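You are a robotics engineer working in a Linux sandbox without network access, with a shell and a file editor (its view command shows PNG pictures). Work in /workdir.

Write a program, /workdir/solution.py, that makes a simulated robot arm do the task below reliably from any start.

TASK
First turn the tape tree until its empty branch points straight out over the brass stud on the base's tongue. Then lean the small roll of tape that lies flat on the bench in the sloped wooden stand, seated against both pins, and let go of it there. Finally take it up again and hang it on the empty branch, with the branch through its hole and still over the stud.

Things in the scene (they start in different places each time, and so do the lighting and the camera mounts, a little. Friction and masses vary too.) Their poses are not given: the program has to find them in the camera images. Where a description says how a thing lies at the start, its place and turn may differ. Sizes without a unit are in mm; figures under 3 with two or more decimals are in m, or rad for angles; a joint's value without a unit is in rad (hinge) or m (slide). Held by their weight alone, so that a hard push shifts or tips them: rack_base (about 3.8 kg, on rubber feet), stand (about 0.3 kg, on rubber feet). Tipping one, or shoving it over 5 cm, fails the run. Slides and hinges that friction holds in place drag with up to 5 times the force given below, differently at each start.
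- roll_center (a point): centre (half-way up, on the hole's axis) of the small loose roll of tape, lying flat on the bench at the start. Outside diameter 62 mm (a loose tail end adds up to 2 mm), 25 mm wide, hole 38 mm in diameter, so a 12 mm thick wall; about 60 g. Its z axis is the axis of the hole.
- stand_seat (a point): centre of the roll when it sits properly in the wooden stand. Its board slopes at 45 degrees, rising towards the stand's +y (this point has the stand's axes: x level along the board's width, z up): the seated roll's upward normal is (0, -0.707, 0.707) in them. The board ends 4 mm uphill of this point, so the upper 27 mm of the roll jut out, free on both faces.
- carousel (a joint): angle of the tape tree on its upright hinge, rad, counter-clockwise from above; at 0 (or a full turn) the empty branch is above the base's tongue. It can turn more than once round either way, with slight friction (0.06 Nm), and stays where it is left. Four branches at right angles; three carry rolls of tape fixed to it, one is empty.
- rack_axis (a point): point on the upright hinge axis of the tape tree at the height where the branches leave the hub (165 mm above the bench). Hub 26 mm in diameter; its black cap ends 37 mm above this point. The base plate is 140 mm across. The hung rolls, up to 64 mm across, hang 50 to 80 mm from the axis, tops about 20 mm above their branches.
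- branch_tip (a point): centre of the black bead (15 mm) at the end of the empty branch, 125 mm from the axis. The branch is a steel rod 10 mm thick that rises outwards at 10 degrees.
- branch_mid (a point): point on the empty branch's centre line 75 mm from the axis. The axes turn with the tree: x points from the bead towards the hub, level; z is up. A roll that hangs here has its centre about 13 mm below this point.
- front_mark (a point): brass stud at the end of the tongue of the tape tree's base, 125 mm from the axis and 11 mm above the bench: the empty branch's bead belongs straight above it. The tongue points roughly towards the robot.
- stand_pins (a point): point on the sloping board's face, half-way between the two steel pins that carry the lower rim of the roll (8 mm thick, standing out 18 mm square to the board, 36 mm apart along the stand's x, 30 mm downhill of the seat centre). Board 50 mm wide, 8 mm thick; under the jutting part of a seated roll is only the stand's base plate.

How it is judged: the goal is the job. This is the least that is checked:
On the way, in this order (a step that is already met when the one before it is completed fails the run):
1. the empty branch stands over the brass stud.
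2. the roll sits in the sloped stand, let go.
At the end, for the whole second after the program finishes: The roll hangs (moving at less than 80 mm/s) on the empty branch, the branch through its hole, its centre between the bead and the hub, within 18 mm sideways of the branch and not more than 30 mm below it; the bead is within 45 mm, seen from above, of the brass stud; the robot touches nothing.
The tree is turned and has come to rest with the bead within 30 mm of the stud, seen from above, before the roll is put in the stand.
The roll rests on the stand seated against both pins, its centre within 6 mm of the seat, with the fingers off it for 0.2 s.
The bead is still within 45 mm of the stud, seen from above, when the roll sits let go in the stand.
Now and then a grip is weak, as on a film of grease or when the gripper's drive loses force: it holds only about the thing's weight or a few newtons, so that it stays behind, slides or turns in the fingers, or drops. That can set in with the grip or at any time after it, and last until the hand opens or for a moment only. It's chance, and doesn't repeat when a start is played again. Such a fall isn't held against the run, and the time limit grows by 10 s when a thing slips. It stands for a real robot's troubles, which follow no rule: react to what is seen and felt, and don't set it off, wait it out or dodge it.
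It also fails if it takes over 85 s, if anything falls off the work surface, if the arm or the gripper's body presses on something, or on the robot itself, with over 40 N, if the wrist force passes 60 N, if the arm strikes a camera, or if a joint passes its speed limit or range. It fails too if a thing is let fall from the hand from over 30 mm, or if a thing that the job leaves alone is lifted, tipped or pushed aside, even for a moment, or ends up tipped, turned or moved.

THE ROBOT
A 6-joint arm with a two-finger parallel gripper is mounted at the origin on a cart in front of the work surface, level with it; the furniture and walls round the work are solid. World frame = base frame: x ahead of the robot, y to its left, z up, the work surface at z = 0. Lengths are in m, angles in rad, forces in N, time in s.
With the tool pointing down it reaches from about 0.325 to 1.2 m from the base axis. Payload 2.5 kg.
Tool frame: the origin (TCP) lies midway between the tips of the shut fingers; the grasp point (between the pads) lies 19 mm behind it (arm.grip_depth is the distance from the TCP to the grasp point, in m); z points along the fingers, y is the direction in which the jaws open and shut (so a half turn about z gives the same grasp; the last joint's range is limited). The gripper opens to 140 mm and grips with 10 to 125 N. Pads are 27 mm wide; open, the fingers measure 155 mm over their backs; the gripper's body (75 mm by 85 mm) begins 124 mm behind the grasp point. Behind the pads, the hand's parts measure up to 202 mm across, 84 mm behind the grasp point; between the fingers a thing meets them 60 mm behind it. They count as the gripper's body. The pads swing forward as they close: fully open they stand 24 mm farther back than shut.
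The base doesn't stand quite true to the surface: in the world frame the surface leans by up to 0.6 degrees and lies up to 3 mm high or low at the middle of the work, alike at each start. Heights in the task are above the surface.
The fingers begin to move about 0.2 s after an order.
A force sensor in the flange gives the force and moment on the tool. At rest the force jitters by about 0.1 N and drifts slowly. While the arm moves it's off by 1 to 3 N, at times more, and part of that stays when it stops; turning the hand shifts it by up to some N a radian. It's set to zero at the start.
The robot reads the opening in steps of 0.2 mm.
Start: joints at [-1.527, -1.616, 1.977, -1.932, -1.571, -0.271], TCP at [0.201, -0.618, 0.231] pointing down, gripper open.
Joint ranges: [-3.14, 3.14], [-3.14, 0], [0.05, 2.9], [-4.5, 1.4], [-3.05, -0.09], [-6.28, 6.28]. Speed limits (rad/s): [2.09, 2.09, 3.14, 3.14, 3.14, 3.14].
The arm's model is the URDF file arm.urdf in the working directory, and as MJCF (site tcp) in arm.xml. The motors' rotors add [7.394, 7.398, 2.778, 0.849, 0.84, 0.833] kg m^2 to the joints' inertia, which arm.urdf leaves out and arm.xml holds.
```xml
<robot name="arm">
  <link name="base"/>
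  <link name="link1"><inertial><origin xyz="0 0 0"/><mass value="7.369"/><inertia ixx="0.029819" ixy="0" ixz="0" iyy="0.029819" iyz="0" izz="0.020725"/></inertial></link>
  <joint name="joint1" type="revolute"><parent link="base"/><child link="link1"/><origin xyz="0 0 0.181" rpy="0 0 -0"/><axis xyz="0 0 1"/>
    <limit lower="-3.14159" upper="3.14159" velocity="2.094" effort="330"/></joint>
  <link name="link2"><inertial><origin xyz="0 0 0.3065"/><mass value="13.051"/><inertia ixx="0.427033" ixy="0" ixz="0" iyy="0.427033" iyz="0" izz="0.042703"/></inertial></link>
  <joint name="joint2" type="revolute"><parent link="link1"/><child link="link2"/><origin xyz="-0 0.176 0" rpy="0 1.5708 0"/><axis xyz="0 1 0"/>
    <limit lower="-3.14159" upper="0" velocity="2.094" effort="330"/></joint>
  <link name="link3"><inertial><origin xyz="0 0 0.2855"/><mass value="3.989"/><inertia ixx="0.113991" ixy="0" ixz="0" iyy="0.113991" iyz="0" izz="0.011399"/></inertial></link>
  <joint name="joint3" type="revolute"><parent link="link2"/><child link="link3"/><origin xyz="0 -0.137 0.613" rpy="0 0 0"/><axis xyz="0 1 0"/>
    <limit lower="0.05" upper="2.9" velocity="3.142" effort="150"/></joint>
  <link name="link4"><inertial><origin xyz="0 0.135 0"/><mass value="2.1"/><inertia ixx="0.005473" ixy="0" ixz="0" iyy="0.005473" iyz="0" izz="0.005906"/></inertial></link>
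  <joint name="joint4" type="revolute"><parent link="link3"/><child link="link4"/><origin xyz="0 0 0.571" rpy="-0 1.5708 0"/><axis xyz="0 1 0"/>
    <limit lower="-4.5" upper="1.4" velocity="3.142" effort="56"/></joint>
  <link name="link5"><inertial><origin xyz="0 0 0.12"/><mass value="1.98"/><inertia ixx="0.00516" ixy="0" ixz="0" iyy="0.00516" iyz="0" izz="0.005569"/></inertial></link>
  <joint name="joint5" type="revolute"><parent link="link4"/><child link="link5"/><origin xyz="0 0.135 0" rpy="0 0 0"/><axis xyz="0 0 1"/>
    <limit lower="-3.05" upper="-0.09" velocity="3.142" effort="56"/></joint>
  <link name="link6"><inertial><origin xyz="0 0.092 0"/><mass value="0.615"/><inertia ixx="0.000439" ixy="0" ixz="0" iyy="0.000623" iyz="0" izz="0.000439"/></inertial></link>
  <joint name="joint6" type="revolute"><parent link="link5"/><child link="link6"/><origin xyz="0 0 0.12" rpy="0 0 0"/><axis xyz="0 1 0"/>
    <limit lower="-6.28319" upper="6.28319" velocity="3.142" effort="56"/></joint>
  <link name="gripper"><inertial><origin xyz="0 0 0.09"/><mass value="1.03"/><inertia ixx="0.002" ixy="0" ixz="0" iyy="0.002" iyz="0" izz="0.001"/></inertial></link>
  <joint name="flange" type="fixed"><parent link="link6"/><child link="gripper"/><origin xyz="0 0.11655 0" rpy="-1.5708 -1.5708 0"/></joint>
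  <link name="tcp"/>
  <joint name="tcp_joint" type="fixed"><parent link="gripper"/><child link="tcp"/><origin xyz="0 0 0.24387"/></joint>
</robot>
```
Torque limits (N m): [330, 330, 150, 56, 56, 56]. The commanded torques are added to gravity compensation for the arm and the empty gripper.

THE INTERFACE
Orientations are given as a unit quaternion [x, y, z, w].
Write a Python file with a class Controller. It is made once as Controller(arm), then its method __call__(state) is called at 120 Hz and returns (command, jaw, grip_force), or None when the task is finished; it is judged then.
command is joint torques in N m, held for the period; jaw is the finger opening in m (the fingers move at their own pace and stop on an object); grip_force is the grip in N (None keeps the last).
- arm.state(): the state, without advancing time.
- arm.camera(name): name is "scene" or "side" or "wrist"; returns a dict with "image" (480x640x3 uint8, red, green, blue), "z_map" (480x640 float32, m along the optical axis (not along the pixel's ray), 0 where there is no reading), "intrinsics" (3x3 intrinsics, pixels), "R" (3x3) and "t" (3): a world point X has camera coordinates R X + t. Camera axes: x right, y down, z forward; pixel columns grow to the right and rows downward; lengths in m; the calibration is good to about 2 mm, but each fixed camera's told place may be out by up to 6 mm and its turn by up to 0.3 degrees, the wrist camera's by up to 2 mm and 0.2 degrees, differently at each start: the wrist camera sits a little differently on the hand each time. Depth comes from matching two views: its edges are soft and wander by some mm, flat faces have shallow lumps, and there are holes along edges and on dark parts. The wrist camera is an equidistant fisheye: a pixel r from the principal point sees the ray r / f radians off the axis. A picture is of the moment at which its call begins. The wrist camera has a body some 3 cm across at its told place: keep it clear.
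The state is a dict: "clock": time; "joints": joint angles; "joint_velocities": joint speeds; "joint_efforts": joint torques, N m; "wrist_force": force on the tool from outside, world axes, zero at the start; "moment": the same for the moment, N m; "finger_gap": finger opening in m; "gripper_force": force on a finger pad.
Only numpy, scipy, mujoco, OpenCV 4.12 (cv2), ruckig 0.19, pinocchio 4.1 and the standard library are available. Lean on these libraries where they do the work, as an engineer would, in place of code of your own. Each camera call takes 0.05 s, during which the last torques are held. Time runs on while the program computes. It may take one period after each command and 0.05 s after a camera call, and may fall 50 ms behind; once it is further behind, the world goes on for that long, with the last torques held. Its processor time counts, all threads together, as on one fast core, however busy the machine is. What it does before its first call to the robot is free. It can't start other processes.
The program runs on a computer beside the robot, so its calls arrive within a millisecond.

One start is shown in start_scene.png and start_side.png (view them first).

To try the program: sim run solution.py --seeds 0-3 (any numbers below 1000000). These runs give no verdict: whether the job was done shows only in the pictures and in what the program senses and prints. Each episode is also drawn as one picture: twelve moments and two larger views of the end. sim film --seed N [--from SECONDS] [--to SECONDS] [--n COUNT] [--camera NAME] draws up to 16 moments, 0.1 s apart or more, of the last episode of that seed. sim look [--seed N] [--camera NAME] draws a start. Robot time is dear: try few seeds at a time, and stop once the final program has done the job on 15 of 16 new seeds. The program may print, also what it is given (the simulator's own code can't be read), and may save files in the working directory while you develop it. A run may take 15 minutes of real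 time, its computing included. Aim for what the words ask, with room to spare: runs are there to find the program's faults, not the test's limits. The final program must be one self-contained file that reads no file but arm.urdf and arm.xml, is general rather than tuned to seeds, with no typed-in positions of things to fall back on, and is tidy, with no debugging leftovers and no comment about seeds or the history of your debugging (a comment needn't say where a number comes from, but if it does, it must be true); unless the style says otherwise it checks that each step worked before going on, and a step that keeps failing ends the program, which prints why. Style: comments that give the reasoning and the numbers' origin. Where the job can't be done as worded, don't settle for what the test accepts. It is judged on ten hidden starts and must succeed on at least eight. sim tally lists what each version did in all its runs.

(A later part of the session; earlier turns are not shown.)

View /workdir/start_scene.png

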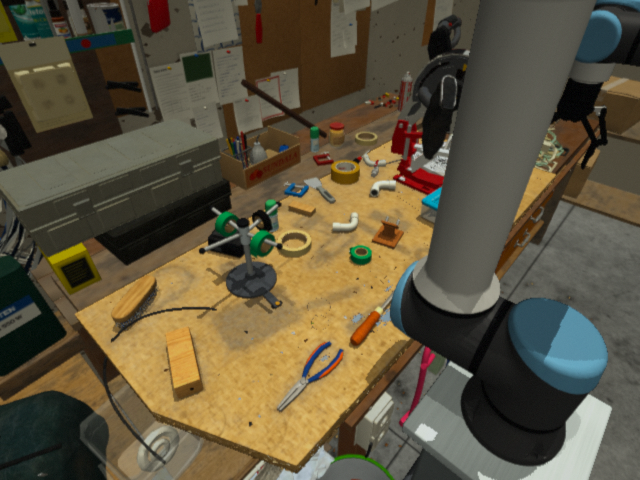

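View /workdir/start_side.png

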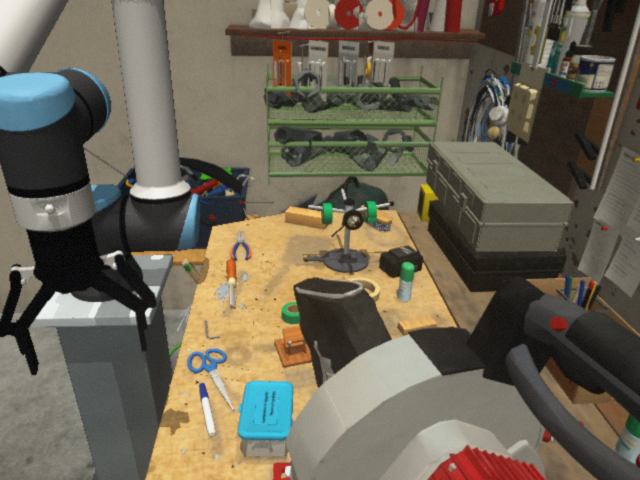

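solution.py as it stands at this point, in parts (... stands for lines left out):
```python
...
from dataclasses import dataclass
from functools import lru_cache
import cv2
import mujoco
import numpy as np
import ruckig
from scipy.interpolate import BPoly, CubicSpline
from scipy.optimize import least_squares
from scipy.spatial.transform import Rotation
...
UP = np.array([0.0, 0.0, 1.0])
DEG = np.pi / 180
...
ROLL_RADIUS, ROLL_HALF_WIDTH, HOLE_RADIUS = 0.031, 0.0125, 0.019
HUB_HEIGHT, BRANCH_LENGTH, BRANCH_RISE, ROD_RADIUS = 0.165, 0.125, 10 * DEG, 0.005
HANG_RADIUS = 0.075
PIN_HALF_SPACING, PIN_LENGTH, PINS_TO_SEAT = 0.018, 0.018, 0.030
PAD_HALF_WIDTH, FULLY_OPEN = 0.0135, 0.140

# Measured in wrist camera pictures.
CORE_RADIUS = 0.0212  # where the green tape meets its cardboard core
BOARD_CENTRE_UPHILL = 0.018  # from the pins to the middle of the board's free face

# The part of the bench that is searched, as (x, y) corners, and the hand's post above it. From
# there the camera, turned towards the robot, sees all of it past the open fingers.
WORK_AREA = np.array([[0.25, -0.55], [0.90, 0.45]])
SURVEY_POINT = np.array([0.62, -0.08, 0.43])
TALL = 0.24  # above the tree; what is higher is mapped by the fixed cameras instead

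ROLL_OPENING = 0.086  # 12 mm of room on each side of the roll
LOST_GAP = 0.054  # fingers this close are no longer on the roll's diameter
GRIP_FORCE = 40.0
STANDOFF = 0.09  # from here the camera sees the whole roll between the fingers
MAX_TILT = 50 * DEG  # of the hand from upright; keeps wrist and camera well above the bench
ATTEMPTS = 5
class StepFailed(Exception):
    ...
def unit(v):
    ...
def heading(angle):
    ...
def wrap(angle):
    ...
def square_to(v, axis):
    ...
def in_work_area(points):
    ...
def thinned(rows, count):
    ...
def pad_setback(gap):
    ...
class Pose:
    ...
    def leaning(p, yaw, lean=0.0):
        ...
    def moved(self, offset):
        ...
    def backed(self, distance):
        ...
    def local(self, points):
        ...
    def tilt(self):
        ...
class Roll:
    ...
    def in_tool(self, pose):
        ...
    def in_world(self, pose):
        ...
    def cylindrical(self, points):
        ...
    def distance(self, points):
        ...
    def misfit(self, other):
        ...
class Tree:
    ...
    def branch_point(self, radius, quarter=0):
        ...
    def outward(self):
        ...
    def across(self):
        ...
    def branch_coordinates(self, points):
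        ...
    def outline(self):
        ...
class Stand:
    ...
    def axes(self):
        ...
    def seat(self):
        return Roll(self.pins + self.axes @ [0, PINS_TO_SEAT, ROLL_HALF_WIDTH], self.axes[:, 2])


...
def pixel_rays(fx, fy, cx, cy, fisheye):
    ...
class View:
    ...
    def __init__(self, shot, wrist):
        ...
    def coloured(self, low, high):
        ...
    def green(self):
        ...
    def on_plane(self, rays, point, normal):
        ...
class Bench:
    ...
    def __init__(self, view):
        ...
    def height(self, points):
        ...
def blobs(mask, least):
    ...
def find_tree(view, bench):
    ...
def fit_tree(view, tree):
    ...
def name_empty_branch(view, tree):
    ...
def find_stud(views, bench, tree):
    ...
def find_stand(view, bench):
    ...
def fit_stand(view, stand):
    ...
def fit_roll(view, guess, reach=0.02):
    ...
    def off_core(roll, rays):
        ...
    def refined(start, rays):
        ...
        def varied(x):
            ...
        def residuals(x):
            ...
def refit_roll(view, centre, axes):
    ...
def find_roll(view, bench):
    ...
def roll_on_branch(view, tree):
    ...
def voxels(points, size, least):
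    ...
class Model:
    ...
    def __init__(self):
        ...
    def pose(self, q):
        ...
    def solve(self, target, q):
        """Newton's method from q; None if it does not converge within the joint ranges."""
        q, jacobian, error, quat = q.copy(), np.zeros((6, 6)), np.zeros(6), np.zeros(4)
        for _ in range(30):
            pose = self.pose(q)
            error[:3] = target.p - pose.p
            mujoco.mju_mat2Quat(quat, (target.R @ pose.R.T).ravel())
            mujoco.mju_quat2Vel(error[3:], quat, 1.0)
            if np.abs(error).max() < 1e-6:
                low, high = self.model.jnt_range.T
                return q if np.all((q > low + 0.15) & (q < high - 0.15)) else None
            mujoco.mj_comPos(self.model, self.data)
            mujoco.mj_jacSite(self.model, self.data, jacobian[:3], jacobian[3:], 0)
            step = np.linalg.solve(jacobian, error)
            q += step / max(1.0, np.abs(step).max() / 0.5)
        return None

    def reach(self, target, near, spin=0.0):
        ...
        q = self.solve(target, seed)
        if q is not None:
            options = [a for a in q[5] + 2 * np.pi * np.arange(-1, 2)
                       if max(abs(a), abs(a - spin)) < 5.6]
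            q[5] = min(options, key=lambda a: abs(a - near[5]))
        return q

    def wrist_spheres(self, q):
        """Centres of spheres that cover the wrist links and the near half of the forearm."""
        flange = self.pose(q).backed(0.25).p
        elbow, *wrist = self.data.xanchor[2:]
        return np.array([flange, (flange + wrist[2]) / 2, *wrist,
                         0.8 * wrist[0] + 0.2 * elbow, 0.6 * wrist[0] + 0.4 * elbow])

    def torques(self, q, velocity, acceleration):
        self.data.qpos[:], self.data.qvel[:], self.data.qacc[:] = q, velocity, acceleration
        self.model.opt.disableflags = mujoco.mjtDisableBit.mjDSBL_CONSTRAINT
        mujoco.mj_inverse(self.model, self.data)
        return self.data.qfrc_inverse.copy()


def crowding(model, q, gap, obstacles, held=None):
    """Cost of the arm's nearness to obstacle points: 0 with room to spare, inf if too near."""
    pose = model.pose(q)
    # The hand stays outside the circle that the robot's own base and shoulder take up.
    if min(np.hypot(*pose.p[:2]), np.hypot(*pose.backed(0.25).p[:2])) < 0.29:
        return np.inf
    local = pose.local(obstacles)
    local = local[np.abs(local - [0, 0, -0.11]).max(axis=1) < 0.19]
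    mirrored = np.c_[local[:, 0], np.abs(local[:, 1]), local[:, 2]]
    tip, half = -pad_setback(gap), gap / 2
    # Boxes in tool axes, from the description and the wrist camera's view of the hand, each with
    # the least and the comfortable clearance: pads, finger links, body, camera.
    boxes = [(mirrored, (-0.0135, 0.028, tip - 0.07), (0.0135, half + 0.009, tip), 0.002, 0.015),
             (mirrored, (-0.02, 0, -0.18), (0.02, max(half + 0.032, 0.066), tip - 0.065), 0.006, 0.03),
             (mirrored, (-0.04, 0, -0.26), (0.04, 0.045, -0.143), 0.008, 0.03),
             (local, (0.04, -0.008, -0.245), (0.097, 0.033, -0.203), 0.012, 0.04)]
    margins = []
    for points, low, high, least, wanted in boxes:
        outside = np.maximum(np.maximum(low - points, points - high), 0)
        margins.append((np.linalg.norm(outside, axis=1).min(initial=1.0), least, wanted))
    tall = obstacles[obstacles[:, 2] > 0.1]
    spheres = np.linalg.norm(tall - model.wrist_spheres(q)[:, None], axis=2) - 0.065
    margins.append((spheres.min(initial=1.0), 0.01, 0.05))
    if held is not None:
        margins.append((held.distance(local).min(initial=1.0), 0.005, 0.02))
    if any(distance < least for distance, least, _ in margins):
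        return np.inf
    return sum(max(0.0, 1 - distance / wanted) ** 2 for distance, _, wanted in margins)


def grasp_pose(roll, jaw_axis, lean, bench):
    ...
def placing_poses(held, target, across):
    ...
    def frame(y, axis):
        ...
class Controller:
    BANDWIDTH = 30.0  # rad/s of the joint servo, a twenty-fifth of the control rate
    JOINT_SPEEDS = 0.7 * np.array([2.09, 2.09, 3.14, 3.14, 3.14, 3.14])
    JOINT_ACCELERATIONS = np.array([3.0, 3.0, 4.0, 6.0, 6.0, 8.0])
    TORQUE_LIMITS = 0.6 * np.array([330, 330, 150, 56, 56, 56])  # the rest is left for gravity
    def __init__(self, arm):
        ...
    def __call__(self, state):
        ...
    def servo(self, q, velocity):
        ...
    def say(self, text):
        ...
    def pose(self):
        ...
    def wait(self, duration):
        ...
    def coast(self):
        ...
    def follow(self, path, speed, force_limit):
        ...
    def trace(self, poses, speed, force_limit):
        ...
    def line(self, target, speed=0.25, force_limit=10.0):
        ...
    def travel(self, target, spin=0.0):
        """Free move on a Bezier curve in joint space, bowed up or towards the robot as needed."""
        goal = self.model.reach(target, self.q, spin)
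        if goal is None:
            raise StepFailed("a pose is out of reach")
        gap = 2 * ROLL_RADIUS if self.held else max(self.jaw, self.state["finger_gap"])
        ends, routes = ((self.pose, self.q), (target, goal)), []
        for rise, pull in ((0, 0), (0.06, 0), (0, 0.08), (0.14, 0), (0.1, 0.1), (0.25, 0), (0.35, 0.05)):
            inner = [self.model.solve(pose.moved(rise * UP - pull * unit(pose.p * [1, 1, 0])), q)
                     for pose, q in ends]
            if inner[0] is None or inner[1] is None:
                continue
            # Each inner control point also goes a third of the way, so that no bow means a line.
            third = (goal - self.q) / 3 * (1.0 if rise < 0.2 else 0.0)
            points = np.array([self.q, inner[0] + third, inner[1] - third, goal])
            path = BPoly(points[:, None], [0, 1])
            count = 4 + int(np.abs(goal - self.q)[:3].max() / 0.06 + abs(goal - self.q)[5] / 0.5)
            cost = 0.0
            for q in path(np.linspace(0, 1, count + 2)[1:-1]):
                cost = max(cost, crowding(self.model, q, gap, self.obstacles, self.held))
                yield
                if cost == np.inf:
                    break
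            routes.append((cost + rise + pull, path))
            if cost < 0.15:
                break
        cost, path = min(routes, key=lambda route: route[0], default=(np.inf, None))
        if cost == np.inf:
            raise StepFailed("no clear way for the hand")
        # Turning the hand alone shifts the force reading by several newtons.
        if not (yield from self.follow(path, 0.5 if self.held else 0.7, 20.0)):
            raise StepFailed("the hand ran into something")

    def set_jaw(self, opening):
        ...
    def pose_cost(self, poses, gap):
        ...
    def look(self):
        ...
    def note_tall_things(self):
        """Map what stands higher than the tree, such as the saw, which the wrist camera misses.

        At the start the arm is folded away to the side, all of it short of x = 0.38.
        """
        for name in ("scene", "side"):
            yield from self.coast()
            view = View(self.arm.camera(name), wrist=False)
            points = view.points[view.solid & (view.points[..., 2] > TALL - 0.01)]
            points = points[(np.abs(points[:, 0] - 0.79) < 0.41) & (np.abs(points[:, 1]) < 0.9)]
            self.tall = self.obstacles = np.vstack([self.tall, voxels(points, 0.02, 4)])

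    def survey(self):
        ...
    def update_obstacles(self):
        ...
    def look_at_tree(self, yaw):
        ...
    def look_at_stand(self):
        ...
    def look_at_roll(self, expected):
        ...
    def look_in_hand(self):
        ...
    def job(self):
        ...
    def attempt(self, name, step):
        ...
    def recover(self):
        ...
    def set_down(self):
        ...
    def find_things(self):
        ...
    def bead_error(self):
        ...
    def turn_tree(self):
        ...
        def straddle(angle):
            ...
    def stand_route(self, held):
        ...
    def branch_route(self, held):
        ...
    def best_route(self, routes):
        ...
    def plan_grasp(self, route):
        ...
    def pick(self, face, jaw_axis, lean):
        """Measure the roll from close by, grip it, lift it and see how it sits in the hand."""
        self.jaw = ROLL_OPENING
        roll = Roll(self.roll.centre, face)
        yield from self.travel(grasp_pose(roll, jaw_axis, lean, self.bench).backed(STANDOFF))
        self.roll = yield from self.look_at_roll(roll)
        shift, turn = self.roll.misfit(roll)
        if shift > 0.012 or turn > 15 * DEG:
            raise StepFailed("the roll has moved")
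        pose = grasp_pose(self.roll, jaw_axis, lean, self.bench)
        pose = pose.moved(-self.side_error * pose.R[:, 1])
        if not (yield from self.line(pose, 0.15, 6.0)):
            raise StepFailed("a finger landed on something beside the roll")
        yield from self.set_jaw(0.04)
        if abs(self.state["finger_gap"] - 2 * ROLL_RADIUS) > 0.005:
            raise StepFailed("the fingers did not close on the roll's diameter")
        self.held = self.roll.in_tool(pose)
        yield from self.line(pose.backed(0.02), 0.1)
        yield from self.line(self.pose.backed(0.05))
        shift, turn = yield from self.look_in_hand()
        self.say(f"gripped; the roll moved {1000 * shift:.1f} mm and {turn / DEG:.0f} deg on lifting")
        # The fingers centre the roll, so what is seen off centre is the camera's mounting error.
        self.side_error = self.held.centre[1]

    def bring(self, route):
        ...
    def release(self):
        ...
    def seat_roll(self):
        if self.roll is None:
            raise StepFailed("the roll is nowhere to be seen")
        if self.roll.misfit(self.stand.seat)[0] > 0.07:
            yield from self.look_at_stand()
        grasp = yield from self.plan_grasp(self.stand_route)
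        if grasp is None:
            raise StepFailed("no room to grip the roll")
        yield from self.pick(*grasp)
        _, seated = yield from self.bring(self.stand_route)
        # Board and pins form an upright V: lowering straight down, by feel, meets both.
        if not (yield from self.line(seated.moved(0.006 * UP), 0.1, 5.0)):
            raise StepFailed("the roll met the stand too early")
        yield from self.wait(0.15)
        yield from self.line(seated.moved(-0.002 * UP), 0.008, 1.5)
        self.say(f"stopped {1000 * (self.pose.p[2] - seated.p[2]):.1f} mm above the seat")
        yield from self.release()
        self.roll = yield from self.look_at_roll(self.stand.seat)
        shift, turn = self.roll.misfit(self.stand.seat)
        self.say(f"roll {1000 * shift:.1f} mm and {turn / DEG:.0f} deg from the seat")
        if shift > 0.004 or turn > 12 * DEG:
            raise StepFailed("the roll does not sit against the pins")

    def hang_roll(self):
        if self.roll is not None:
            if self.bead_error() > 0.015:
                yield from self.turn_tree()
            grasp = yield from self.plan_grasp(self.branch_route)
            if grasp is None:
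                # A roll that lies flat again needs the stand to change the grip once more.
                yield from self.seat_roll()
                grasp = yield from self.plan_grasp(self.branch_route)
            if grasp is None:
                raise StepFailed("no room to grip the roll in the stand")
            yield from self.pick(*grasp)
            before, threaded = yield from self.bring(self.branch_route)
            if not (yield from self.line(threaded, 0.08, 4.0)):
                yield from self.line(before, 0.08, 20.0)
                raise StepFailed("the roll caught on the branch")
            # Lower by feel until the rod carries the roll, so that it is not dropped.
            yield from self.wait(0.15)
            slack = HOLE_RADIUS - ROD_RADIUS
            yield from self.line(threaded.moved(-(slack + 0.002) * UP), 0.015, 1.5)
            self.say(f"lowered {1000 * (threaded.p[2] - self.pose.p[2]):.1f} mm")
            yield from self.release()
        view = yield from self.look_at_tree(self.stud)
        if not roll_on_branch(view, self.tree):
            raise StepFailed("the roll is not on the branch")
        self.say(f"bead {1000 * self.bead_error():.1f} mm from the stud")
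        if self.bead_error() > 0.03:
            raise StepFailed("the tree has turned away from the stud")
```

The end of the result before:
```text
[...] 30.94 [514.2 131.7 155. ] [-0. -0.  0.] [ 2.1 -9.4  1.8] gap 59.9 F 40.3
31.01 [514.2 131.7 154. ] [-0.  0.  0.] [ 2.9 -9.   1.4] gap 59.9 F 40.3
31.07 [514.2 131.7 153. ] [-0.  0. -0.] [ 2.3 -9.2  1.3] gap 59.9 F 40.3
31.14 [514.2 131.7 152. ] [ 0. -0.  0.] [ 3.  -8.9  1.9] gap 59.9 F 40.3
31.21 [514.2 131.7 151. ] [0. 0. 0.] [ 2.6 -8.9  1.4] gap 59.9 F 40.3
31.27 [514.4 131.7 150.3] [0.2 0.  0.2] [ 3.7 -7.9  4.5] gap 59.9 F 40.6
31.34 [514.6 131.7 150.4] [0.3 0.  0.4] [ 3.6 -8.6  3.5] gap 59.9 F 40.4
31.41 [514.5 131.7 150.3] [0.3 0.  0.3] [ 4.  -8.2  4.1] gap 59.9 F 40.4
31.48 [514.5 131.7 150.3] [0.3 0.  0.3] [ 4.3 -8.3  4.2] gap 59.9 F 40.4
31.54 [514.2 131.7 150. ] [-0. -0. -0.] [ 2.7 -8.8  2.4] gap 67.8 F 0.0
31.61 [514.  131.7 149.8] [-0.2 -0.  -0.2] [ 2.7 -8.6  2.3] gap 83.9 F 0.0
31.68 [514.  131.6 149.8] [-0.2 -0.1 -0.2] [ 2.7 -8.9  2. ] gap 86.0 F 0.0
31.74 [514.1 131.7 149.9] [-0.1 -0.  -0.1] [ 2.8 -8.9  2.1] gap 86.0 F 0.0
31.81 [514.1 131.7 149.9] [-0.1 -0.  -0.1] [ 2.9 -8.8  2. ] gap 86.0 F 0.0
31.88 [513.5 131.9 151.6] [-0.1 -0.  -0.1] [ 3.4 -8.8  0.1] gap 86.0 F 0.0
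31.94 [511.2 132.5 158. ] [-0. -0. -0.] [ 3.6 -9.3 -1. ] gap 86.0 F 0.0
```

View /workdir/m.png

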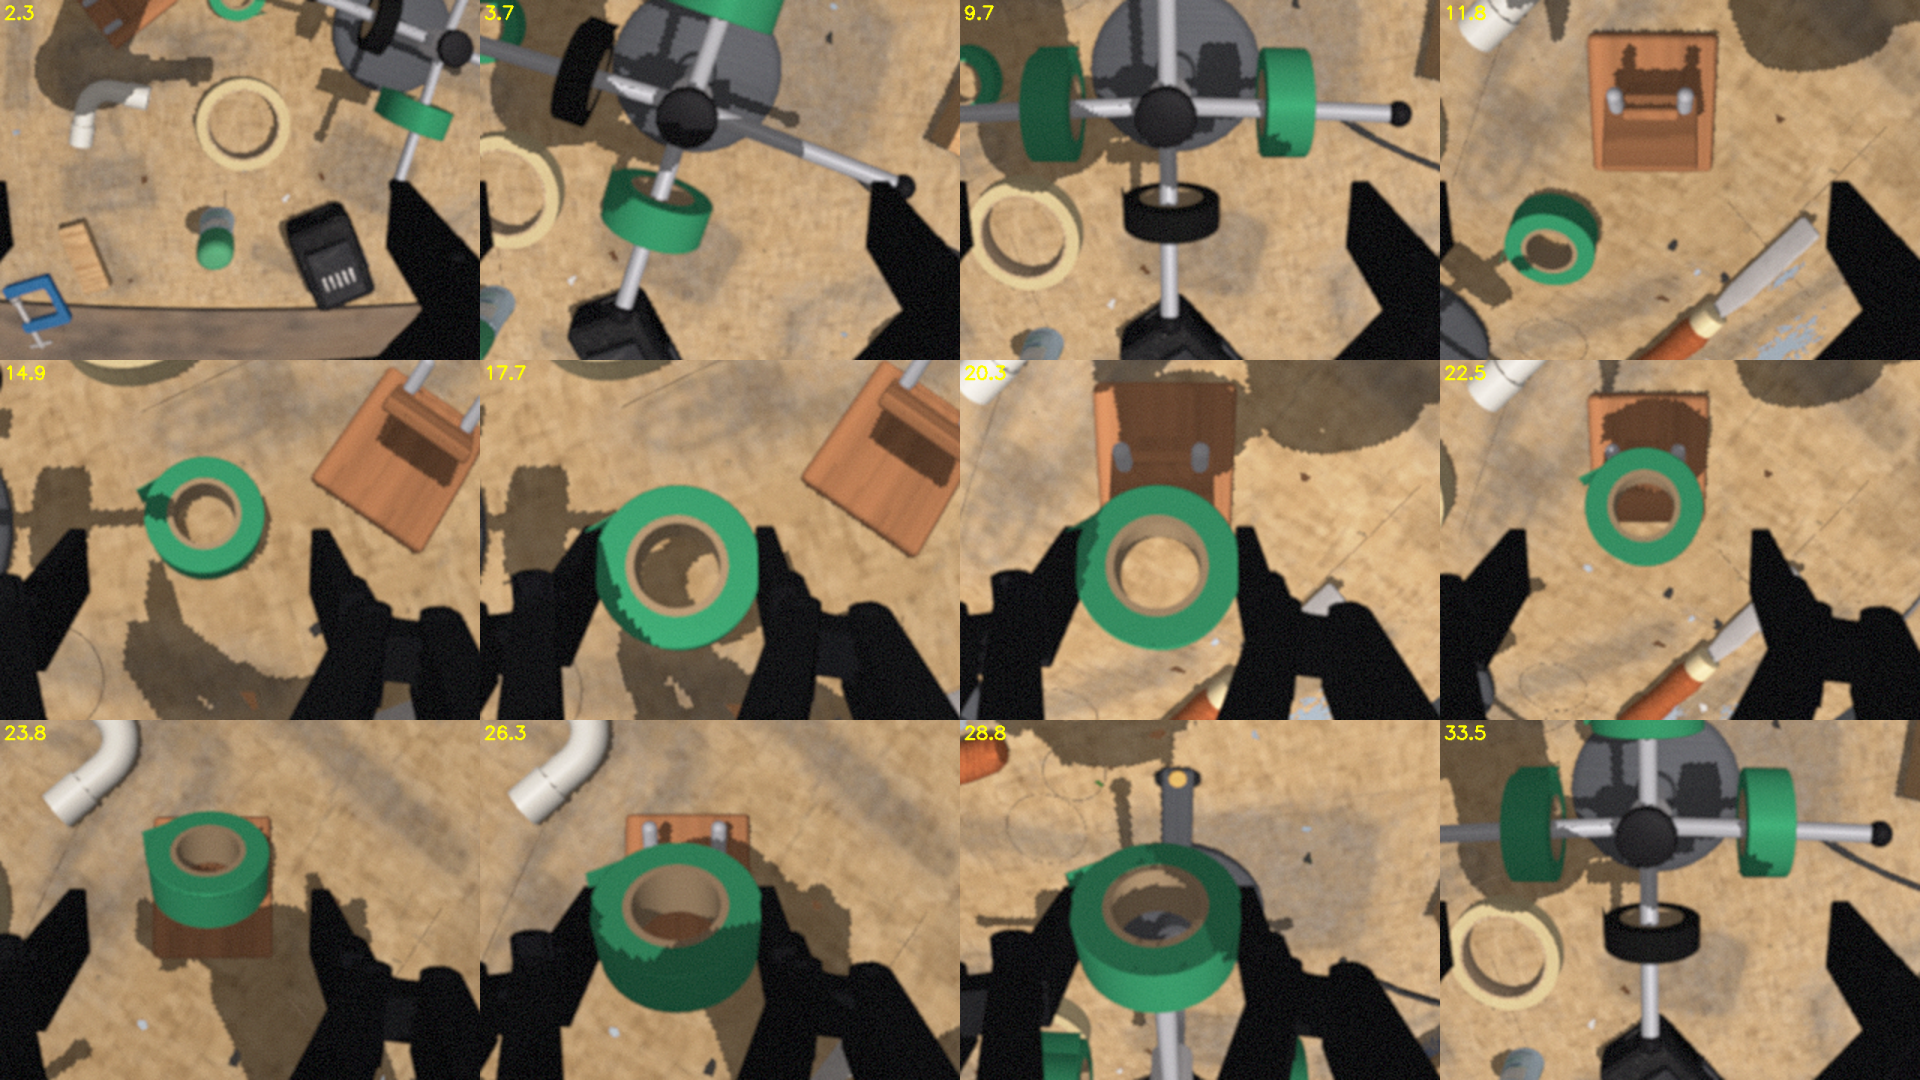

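```bash
cd /workdir; cat > ed.py <<'E'
s=open('/workdir/solution.py').read()
def rep(a,b):
    global s
    assert s.count(a)==1,(s.count(a),a)
    s=s.replace(a,b)
def between(a,b,new):
    global s
    i=s.index(a);j=s.index(b,i);s=s[:i]+new+s[j:]
def save():open('/workdir/solution.py','w').write(s)
E
python3 - <<'E'
from ed import *
rep('''middle of the board's free face
''','''middle of the board's free face
SEAT_TILT = 6 * DEG  # the stand's post juts through the board and lifts the roll's lower rim
''')
rep('''        return Roll(self.pins + self.axes @ [0, PINS_TO_SEAT, ROLL_HALF_WIDTH], self.axes[:, 2])
''','''        """The roll at rest against both pins, tipped about the board's upper edge."""
        axis = self.axes @ [0, np.sin(SEAT_TILT), np.cos(SEAT_TILT)]
        return Roll(self.pins + PINS_TO_SEAT * self.axes[:, 1] + ROLL_HALF_WIDTH * axis, axis)
''')
between("        # Board and pins form an upright V","        yield from self.release()",'''        # Slide down onto the pins by feel, just clear of the board. Let go there, the roll settles
        # between the pins before the board's friction can hold it short of them.
        _, uphill, normal = self.stand.axes.T
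        clear = seated.moved(0.002 * normal)
        if not (yield from self.line(clear.moved(0.004 * uphill), 0.1, 5.0)):
            raise StepFailed("the roll met the stand too early")
        yield from self.wait(0.2)
        yield from self.line(clear.moved(-0.003 * uphill), 0.008, 1.5)
        self.say(f"stopped {1000 * (self.pose.p - seated.p) @ uphill:.1f} mm uphill of the seat")
''')
rep("if shift > 0.004 or turn > 12 * DEG:","if shift > 0.003 or turn > 10 * DEG:")
rep('''        if abs(self.state["finger_gap"] - 2 * ROLL_RADIUS) > 0.005:''','''        if not LOST_GAP < self.state["finger_gap"] < 2 * ROLL_RADIUS + 0.004:''')
between("    def wrist_spheres","    def torques",'''    def wrist_spheres(self, q):
        """Centres of 65 mm spheres over the hand's body, the wrist and part of the forearm."""
        pose = self.pose(q)
        flange = pose.backed(0.25).p
        elbow, *wrist = self.data.xanchor[2:]
        return np.array([flange, (flange + wrist[2]) / 2, *wrist,
                         0.8 * wrist[0] + 0.2 * elbow, 0.6 * wrist[0] + 0.4 * elbow])

    def self_clearance(self, q):
        """Room between hand or wrist and the base or upper arm, as capsules of 100 mm radius."""
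        pose = self.pose(q)
        hand = pose.p + np.array([[0, y, z] for y in (-0.05, 0.05) for z in (-0.04, -0.15)]) @ pose.R.T
        spheres = np.vstack([hand, self.wrist_spheres(q)[:5]])
        upper_arm = self.data.body("link2")
        distances = []
        for start, span in ((np.zeros(3), 0.181 * UP), (upper_arm.xpos, 0.613 * upper_arm.xmat[2::3])):
            along = np.clip((spheres - start) @ span / (span @ span), 0, 1)
            distances.append(np.linalg.norm(spheres - start - along[:, None] * span, axis=1).min())
        return min(distances) - 0.1 - 0.065

''')
rep('''        pose = self.pose(q)
        flange = pose.backed(0.25).p
''','''        flange = self.pose(q).backed(0.25).p
''')
rep("over the hand's body, the wrist and","over the wrist and")
between("    # The hand stays outside the circle","    local = pose.local","")
rep("    margins = []\n","    margins = [(model.self_clearance(q), 0.01, 0.07)]\n")
between("            count = 4 + int(","            routes.append",'''            # Checked every 0.03 rad of the arm or 0.15 rad of the wrist, some 15 mm at the fingers.
            count = 5 + int((np.abs(np.diff(points, axis=0)).sum(axis=0) / np.repeat([0.03, 0.15], 3)).max())
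            cost = 0.0
            for index, q in enumerate(path(np.linspace(0, 1, count + 2)[1:-1])):
                cost = max(cost, crowding(self.model, q, gap, self.obstacles, self.held))
                if cost == np.inf:
                    break
                if index % 5 == 0:
                    yield
''')
rep("(np.abs(points[:, 1]) < 0.9)]","(np.abs(points[:, 1] + 0.2) < 0.7)]")
save()
E
python3 - <<'E'
import sys;sys.path.insert(0,'/workdir')
from solution import *
import pickle
for s in range(12):
    d=pickle.load(open(f'/workdir/d/start{s}.pkl','rb'))
    v=View(d['side'],False);p=v.points[v.solid&(v.points[...,2]>.23)];p=p[(abs(p[:,0]-.79)<.41)&(abs(p[:,1]+.2)<.7)];p=voxels(p,.02,4)
    q=p[(p[:,0]<.93)&(p[:,1]>-.7)]
    print(s,len(p),len(q),q.min(0).round(2),q.max(0).round(2))
m=Model()
for s in (0,1):
    L=pickle.load(open(f'/workdir/d/run{s}.pkl','rb'))[1];print(min(m.self_clearance(q) for q in L[::10,1:7]),L[:,1:7].min(0),L[:,1:7].max(0))
E
./go 2-7
```

```text
0 671 79 [ 0.51 -0.69  0.24] [ 0.62 -0.58  0.4 ]
1 615 76 [ 0.5  -0.7   0.24] [ 0.62 -0.57  0.4 ]
2 640 77 [ 0.51 -0.69  0.24] [ 0.62 -0.58  0.4 ]
3 632 82 [ 0.51 -0.69  0.24] [ 0.62 -0.58  0.39]
4 671 79 [ 0.5  -0.69  0.23] [ 0.62 -0.58  0.4 ]
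5 690 73 [ 0.5  -0.7   0.24] [ 0.6  -0.57  0.4 ]
6 647 80 [ 0.51 -0.69  0.23] [ 0.61 -0.56  0.4 ]
7 679 75 [ 0.5  -0.69  0.24] [ 0.61 -0.58  0.4 ]
8 635 79 [ 0.5  -0.7   0.24] [ 0.61 -0.58  0.4 ]
9 680 74 [ 0.5  -0.69  0.23] [ 0.6  -0.58  0.4 ]
10 679 83 [ 0.5  -0.69  0.24] [ 0.61 -0.57  0.4 ]
11 674 79 [ 0.5  -0.7   0.24] [ 0.62 -0.57  0.4 ]
0.054838056024306886 [-1.52702435 -2.17876644  1.71342023 -3.26364655 -1.72136244 -0.27104433] [ 0.05153378 -1.46658081  2.74644232 -1.56470268 -1.41160028  5.08633099]
0.1337460679262227 [-1.5270137  -2.29243805  1.71316794 -3.13580124 -1.89329524 -2.70486014] [ 0.05673773 -1.38167072  2.59106177 -1.56483454 -1.40154131  3.1828661 ]
seed 2: ran (34.56 s, 0.08 s of it while the program computed)
  peaks (forces smoothed over 0.04 s; joint_speed as a share of its limit): {'wrist_N': 8.26, 'joint_speed': 0.7}
  printed:
      3.7 s  finding the things: done
     12.1 s  bead 0.2 mm from the stud
     12.1 s  turning the tree: done
     14.0 s  pick lean 20 tilt 20 back [-0.25  0.23  0.94] roll [ 0.5028 -0.0007  0.0092] [ 0.01 -0.    1.  ]
     18.3 s  gripped; the roll moved 2.0 mm and 0 deg on lifting
     18.3 s  held [-0.0022 -0.0019 -0.0078] [ 0.34 -0.   -0.94] gap 0.0595 F 40.2
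     20.9 s  stopped 0.7 mm uphill of the seat
     20.9 s  release F [0.2 0.3 0.5]
     22.2 s    in stand axes [ 1.8 -0.5  0.6] [0.01 0.13 0.99]
     22.2 s  roll 2.0 mm and 2 deg from the seat
     22.2 s  seating the roll: done
     22.4 s  pick lean 60 tilt 22 back [0.09 0.37 0.92] roll [ 0.5051 -0.2846  0.0703] [-0.14 -0.59  0.79]
     23.6 s    in stand axes [ 0.3 -1.8 -0. ] [0.   0.07 1.  ]
     26.0 s  gripped; the roll moved 1.7 mm and 1 deg on lifting
     26.0 s  held [ 0.0001 -0.0002 -0.0157] [ 0.85 -0.   -0.52] gap 0.0599 F 40.8
     31.1 s  lowered 11.9 mm
     31.1 s  release F [-2.6 -0.5  1.1]
     33.3 s  bead 0.5 mm from the stud
     33.3 s  hanging the roll: done
    /workdir/d/r_c3dbb934.pkl
    gaps [(2.3, 0.09)] maxerr [0.0015 0.0004 0.0006 0.0008 0.0007 0.0041]
seed 3: ran (33.35 s, 0.09 s of it while the program computed)
  peaks (forces smoothed over 0.04 s; joint_speed as a share of its limit): {'wrist_N': 8.37, 'joint_speed': 0.7}
  printed:
      3.6 s  finding the things: done
     12.2 s  bead 0.9 mm from the stud
     12.2 s  turning the tree: done
     13.9 s  pick lean 20 tilt 20 back [-0.05  0.33  0.94] roll [ 0.4327 -0.0915  0.01  ] [ 0.01 -0.    1.  ]
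     17.7 s  gripped; the roll moved 3.3 mm and 0 deg on lifting
     17.7 s  held [-0.0009 -0.0028 -0.0081] [ 0.34 -0.   -0.94] gap 0.0595 F 40.3
     20.3 s  stopped -0.0 mm uphill of the seat
     20.3 s  release F [0.9 0.1 0.3]
     21.6 s    in stand axes [-0.3  1.3  0.2] [0.   0.13 0.99]
     21.6 s  roll 1.4 mm and 2 deg from the seat
     21.6 s  seating the roll: done
     21.8 s  pick lean 60 tilt 22 back [0.12 0.36 0.92] roll [ 0.5437 -0.2562  0.0719] [-0.2  -0.58  0.79]
     23.0 s    in stand axes [ 0.4  0.2 -0.2] [0.01 0.07 1.  ]
     25.4 s  gripped; the roll moved 1.9 mm and 2 deg on lifting
     25.4 s  held [ 0.0004 -0.001  -0.0158] [ 0.85  0.   -0.52] gap 0.0599 F 40.3
     29.8 s  lowered 12.9 mm
     29.8 s  release F [ 0.1 -2.1  1.9]
     32.0 s  bead 0.9 mm from the stud
     32.0 s  hanging the roll: done
    /workdir/d/r_2823b8b4.pkl
    gaps [(2.3, 0.1)] maxerr [0.0017 0.0004 0.0004 0.0008 0.0008 0.0045]
seed 4: ran (34.12 s, 0.14 s of it while the program computed)
  peaks (forces smoothed over 0.04 s; joint_speed as a share of its limit): {'wrist_N': 6.82, 'joint_speed': 0.7}
  printed:
      3.6 s  finding the things: done
     12.0 s  bead 1.2 mm from the stud
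     12.0 s  turning the tree: done
     13.9 s  pick lean 20 tilt 20 back [-0.34  0.07  0.94] roll [0.5527 0.0141 0.0106] [-0.    0.01  1.  ]
     17.7 s  gripped; the roll moved 0.9 mm and 0 deg on lifting
     17.7 s  held [-0.0027  0.0001 -0.0067] [ 0.34 -0.   -0.94] gap 0.0595 F 40.2
     19.1 s  the roll slid 3.5 mm and 0 deg in the fingers
     19.5 s  the roll slid 3.1 mm and 0 deg in the fingers
     21.2 s  stopped 0.4 mm uphill of the seat
     21.2 s  release F [-1.4  1.6  0.5]
     22.5 s    in stand axes [-0.7 -0.9  0.5] [0.   0.13 0.99]
     22.5 s  roll 1.3 mm and 2 deg from the seat
     22.5 s  seating the roll: done
     22.7 s  pick lean 60 tilt 23 back [0.04 0.38 0.92] roll [ 0.4707 -0.2123  0.0697] [-0.06 -0.6   0.79]
     23.9 s    in stand axes [ 0.2 -0.2  0.5] [0.   0.07 1.  ]
     26.3 s  gripped; the roll moved 1.4 mm and 2 deg on lifting
     26.3 s  held [ 0.0003 -0.0012 -0.0155] [ 0.85  0.   -0.53] gap 0.0599 F 40.3
     30.6 s  lowered 14.1 mm
     30.6 s  release F [1.6 3.8 1.1]
     32.8 s  bead 1.1 mm from the stud
     32.8 s  hanging the roll: done
    /workdir/d/r_02007cbf.pkl
    gaps [(2.3, 0.1)] maxerr [0.0017 0.0003 0.0006 0.0009 0.0007 0.0046]
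seed 5: ran (33.16 s, 0.07 s of it while the program computed)
  peaks (forces smoothed over 0.04 s; joint_speed as a share of its limit): {'wrist_N': 9.01, 'joint_speed': 0.7}
  printed:
      3.6 s  finding the things: done
     12.1 s  bead 0.1 mm from the stud
     12.1 s  turning the tree: done
     13.8 s  pick lean 20 tilt 20 back [-0.18  0.3   0.94] roll [0.4232 0.0128 0.0098] [-0.    0.01  1.  ]
     17.8 s  gripped; the roll moved 2.0 mm and 0 deg on lifting
     17.8 s  held [-0.0025  0.002  -0.0085] [ 0.34  0.   -0.94] gap 0.0605 F 16.0
     20.5 s  stopped 1.2 mm uphill of the seat
     20.5 s  release F [ 0.8 -1.   0.8]
     21.8 s    in stand axes [ 0.8 -0.6  0.5] [0.   0.13 0.99]
     21.8 s  roll 1.1 mm and 2 deg from the seat
     21.8 s  seating the roll: done
     22.0 s  pick lean 60 tilt 23 back [0.09 0.37 0.92] roll [ 0.4502 -0.2072  0.0696] [-0.15 -0.59  0.8 ]
     23.2 s    in stand axes [-0.1  0.7  1.3] [0.   0.07 1.  ]
     25.4 s  gripped; the roll moved 1.8 mm and 2 deg on lifting
     25.4 s  held [ 0.      0.0002 -0.0157] [ 0.85  0.   -0.53] gap 0.0597 F 40.2
     29.7 s  lowered 14.3 mm
     29.7 s  release F [ 0.9 -2.5  2.6]
     31.9 s  bead 0.0 mm from the stud
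     31.9 s  hanging the roll: done
    /workdir/d/r_b93863f5.pkl
    gaps [(2.3, 0.08)] maxerr [0.001  0.0004 0.0006 0.0008 0.0009 0.0039]
seed 6: ran (31.22 s, 0.08 s of it while the program computed)
  peaks (forces smoothed over 0.04 s; joint_speed as a share of its limit): {'wrist_N': 8.64, 'joint_speed': 0.7}
  printed:
      3.5 s  finding the things: done
      8.6 s  bead 0.3 mm from the stud
      8.6 s  turning the tree: done
     10.6 s  pick lean 20 tilt 20 back [-0.12  0.32  0.94] roll [ 0.4879 -0.1144  0.011 ] [0. 0. 1.]
     15.3 s  gripped; the roll moved 2.4 mm and 0 deg on lifting
     15.3 s  held [-0.0024 -0.0023 -0.0081] [ 0.34  0.   -0.94] gap 0.0595 F 40.2
     18.2 s  stopped 0.4 mm uphill of the seat
     18.2 s  release F [-0.3  1.6  1.5]
     19.6 s    in stand axes [-0.1  0.6  0.5] [0.01 0.13 0.99]
     19.6 s  roll 0.8 mm and 1 deg from the seat
     19.6 s  seating the roll: done
     19.7 s  pick lean 60 tilt 22 back [-0.14  0.36  0.92] roll [ 0.6474 -0.2174  0.0723] [ 0.22 -0.57  0.79]
     20.8 s    in stand axes [-0.2  0.4 -0.7] [0.01 0.06 1.  ]
     23.2 s  gripped; the roll moved 1.5 mm and 2 deg on lifting
     23.2 s  held [ 0.0004 -0.0009 -0.016 ] [ 0.84  0.   -0.53] gap 0.0599 F 40.7
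     27.6 s  lowered 14.0 mm
     27.6 s  release F [ 1.4 -5.7  2.9]
     29.9 s  bead 0.4 mm from the stud
     29.9 s  hanging the roll: done
    /workdir/d/r_d9f0aa8f.pkl
    gaps [(2.3, 0.09)] maxerr [0.0016 0.0004 0.0005 0.001  0.0007 0.0043]
seed 7: ran (31.28 s, 0.07 s of it while the program computed)
  peaks (forces smoothed over 0.04 s; joint_speed as a share of its limit): {'wrist_N': 6.72, 'joint_speed': 0.7}
  printed:
      3.6 s  finding the things: done
      9.8 s  bead 1.6 mm from the stud
      9.8 s  turning the tree: done
     12.0 s  pick lean 20 tilt 21 back [-0.22  0.27  0.94] roll [ 0.5589 -0.1696  0.0086] [-0.01  0.    1.  ]
     15.6 s  gripped; the roll moved 4.0 mm and 0 deg on lifting
     15.6 s  held [-0.0033 -0.0039 -0.0096] [ 0.33 -0.   -0.94] gap 0.0590 F 40.3
     18.3 s  stopped 0.3 mm uphill of the seat
     18.3 s  release F [0.1 0.2 1.3]
     19.6 s    in stand axes [ 1.1 -0.4  0.5] [0.   0.13 0.99]
     19.6 s  roll 1.2 mm and 1 deg from the seat
     19.6 s  seating the roll: done
     19.8 s  pick lean 60 tilt 22 back [-0.05  0.37  0.93] roll [ 0.4119 -0.1669  0.0711] [ 0.07 -0.61  0.79]
     20.9 s    in stand axes [-0.7 -0.4 -0.1] [0.   0.07 1.  ]
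     23.4 s  gripped; the roll moved 4.2 mm and 2 deg on lifting
     23.4 s  held [-0.0003  0.0002 -0.0167] [ 0.85  0.   -0.53] gap 0.0597 F 40.2
     27.8 s  lowered 13.3 mm
     27.8 s  release F [-2.3 -3.6  2.4]
     30.0 s  bead 1.8 mm from the stud
     30.0 s  hanging the roll: done
    /workdir/d/r_b8bfc372.pkl
    gaps [(2.3, 0.08)] maxerr [0.0015 0.0003 0.0005 0.0011 0.0009 0.0036]
seed 2 drawn, picture: /workdir/pics/film_27_2.png
seed 3 drawn, picture: /workdir/pics/film_27_3.png
seed 4 drawn, picture: /workdir/pics/film_27_4.png
seed 5 drawn, picture: /workdir/pics/film_27_5.png
seed 6 drawn, picture: /workdir/pics/film_27_6.png
seed 7 drawn, picture: /workdir/pics/film_27_7.png
6 run
```

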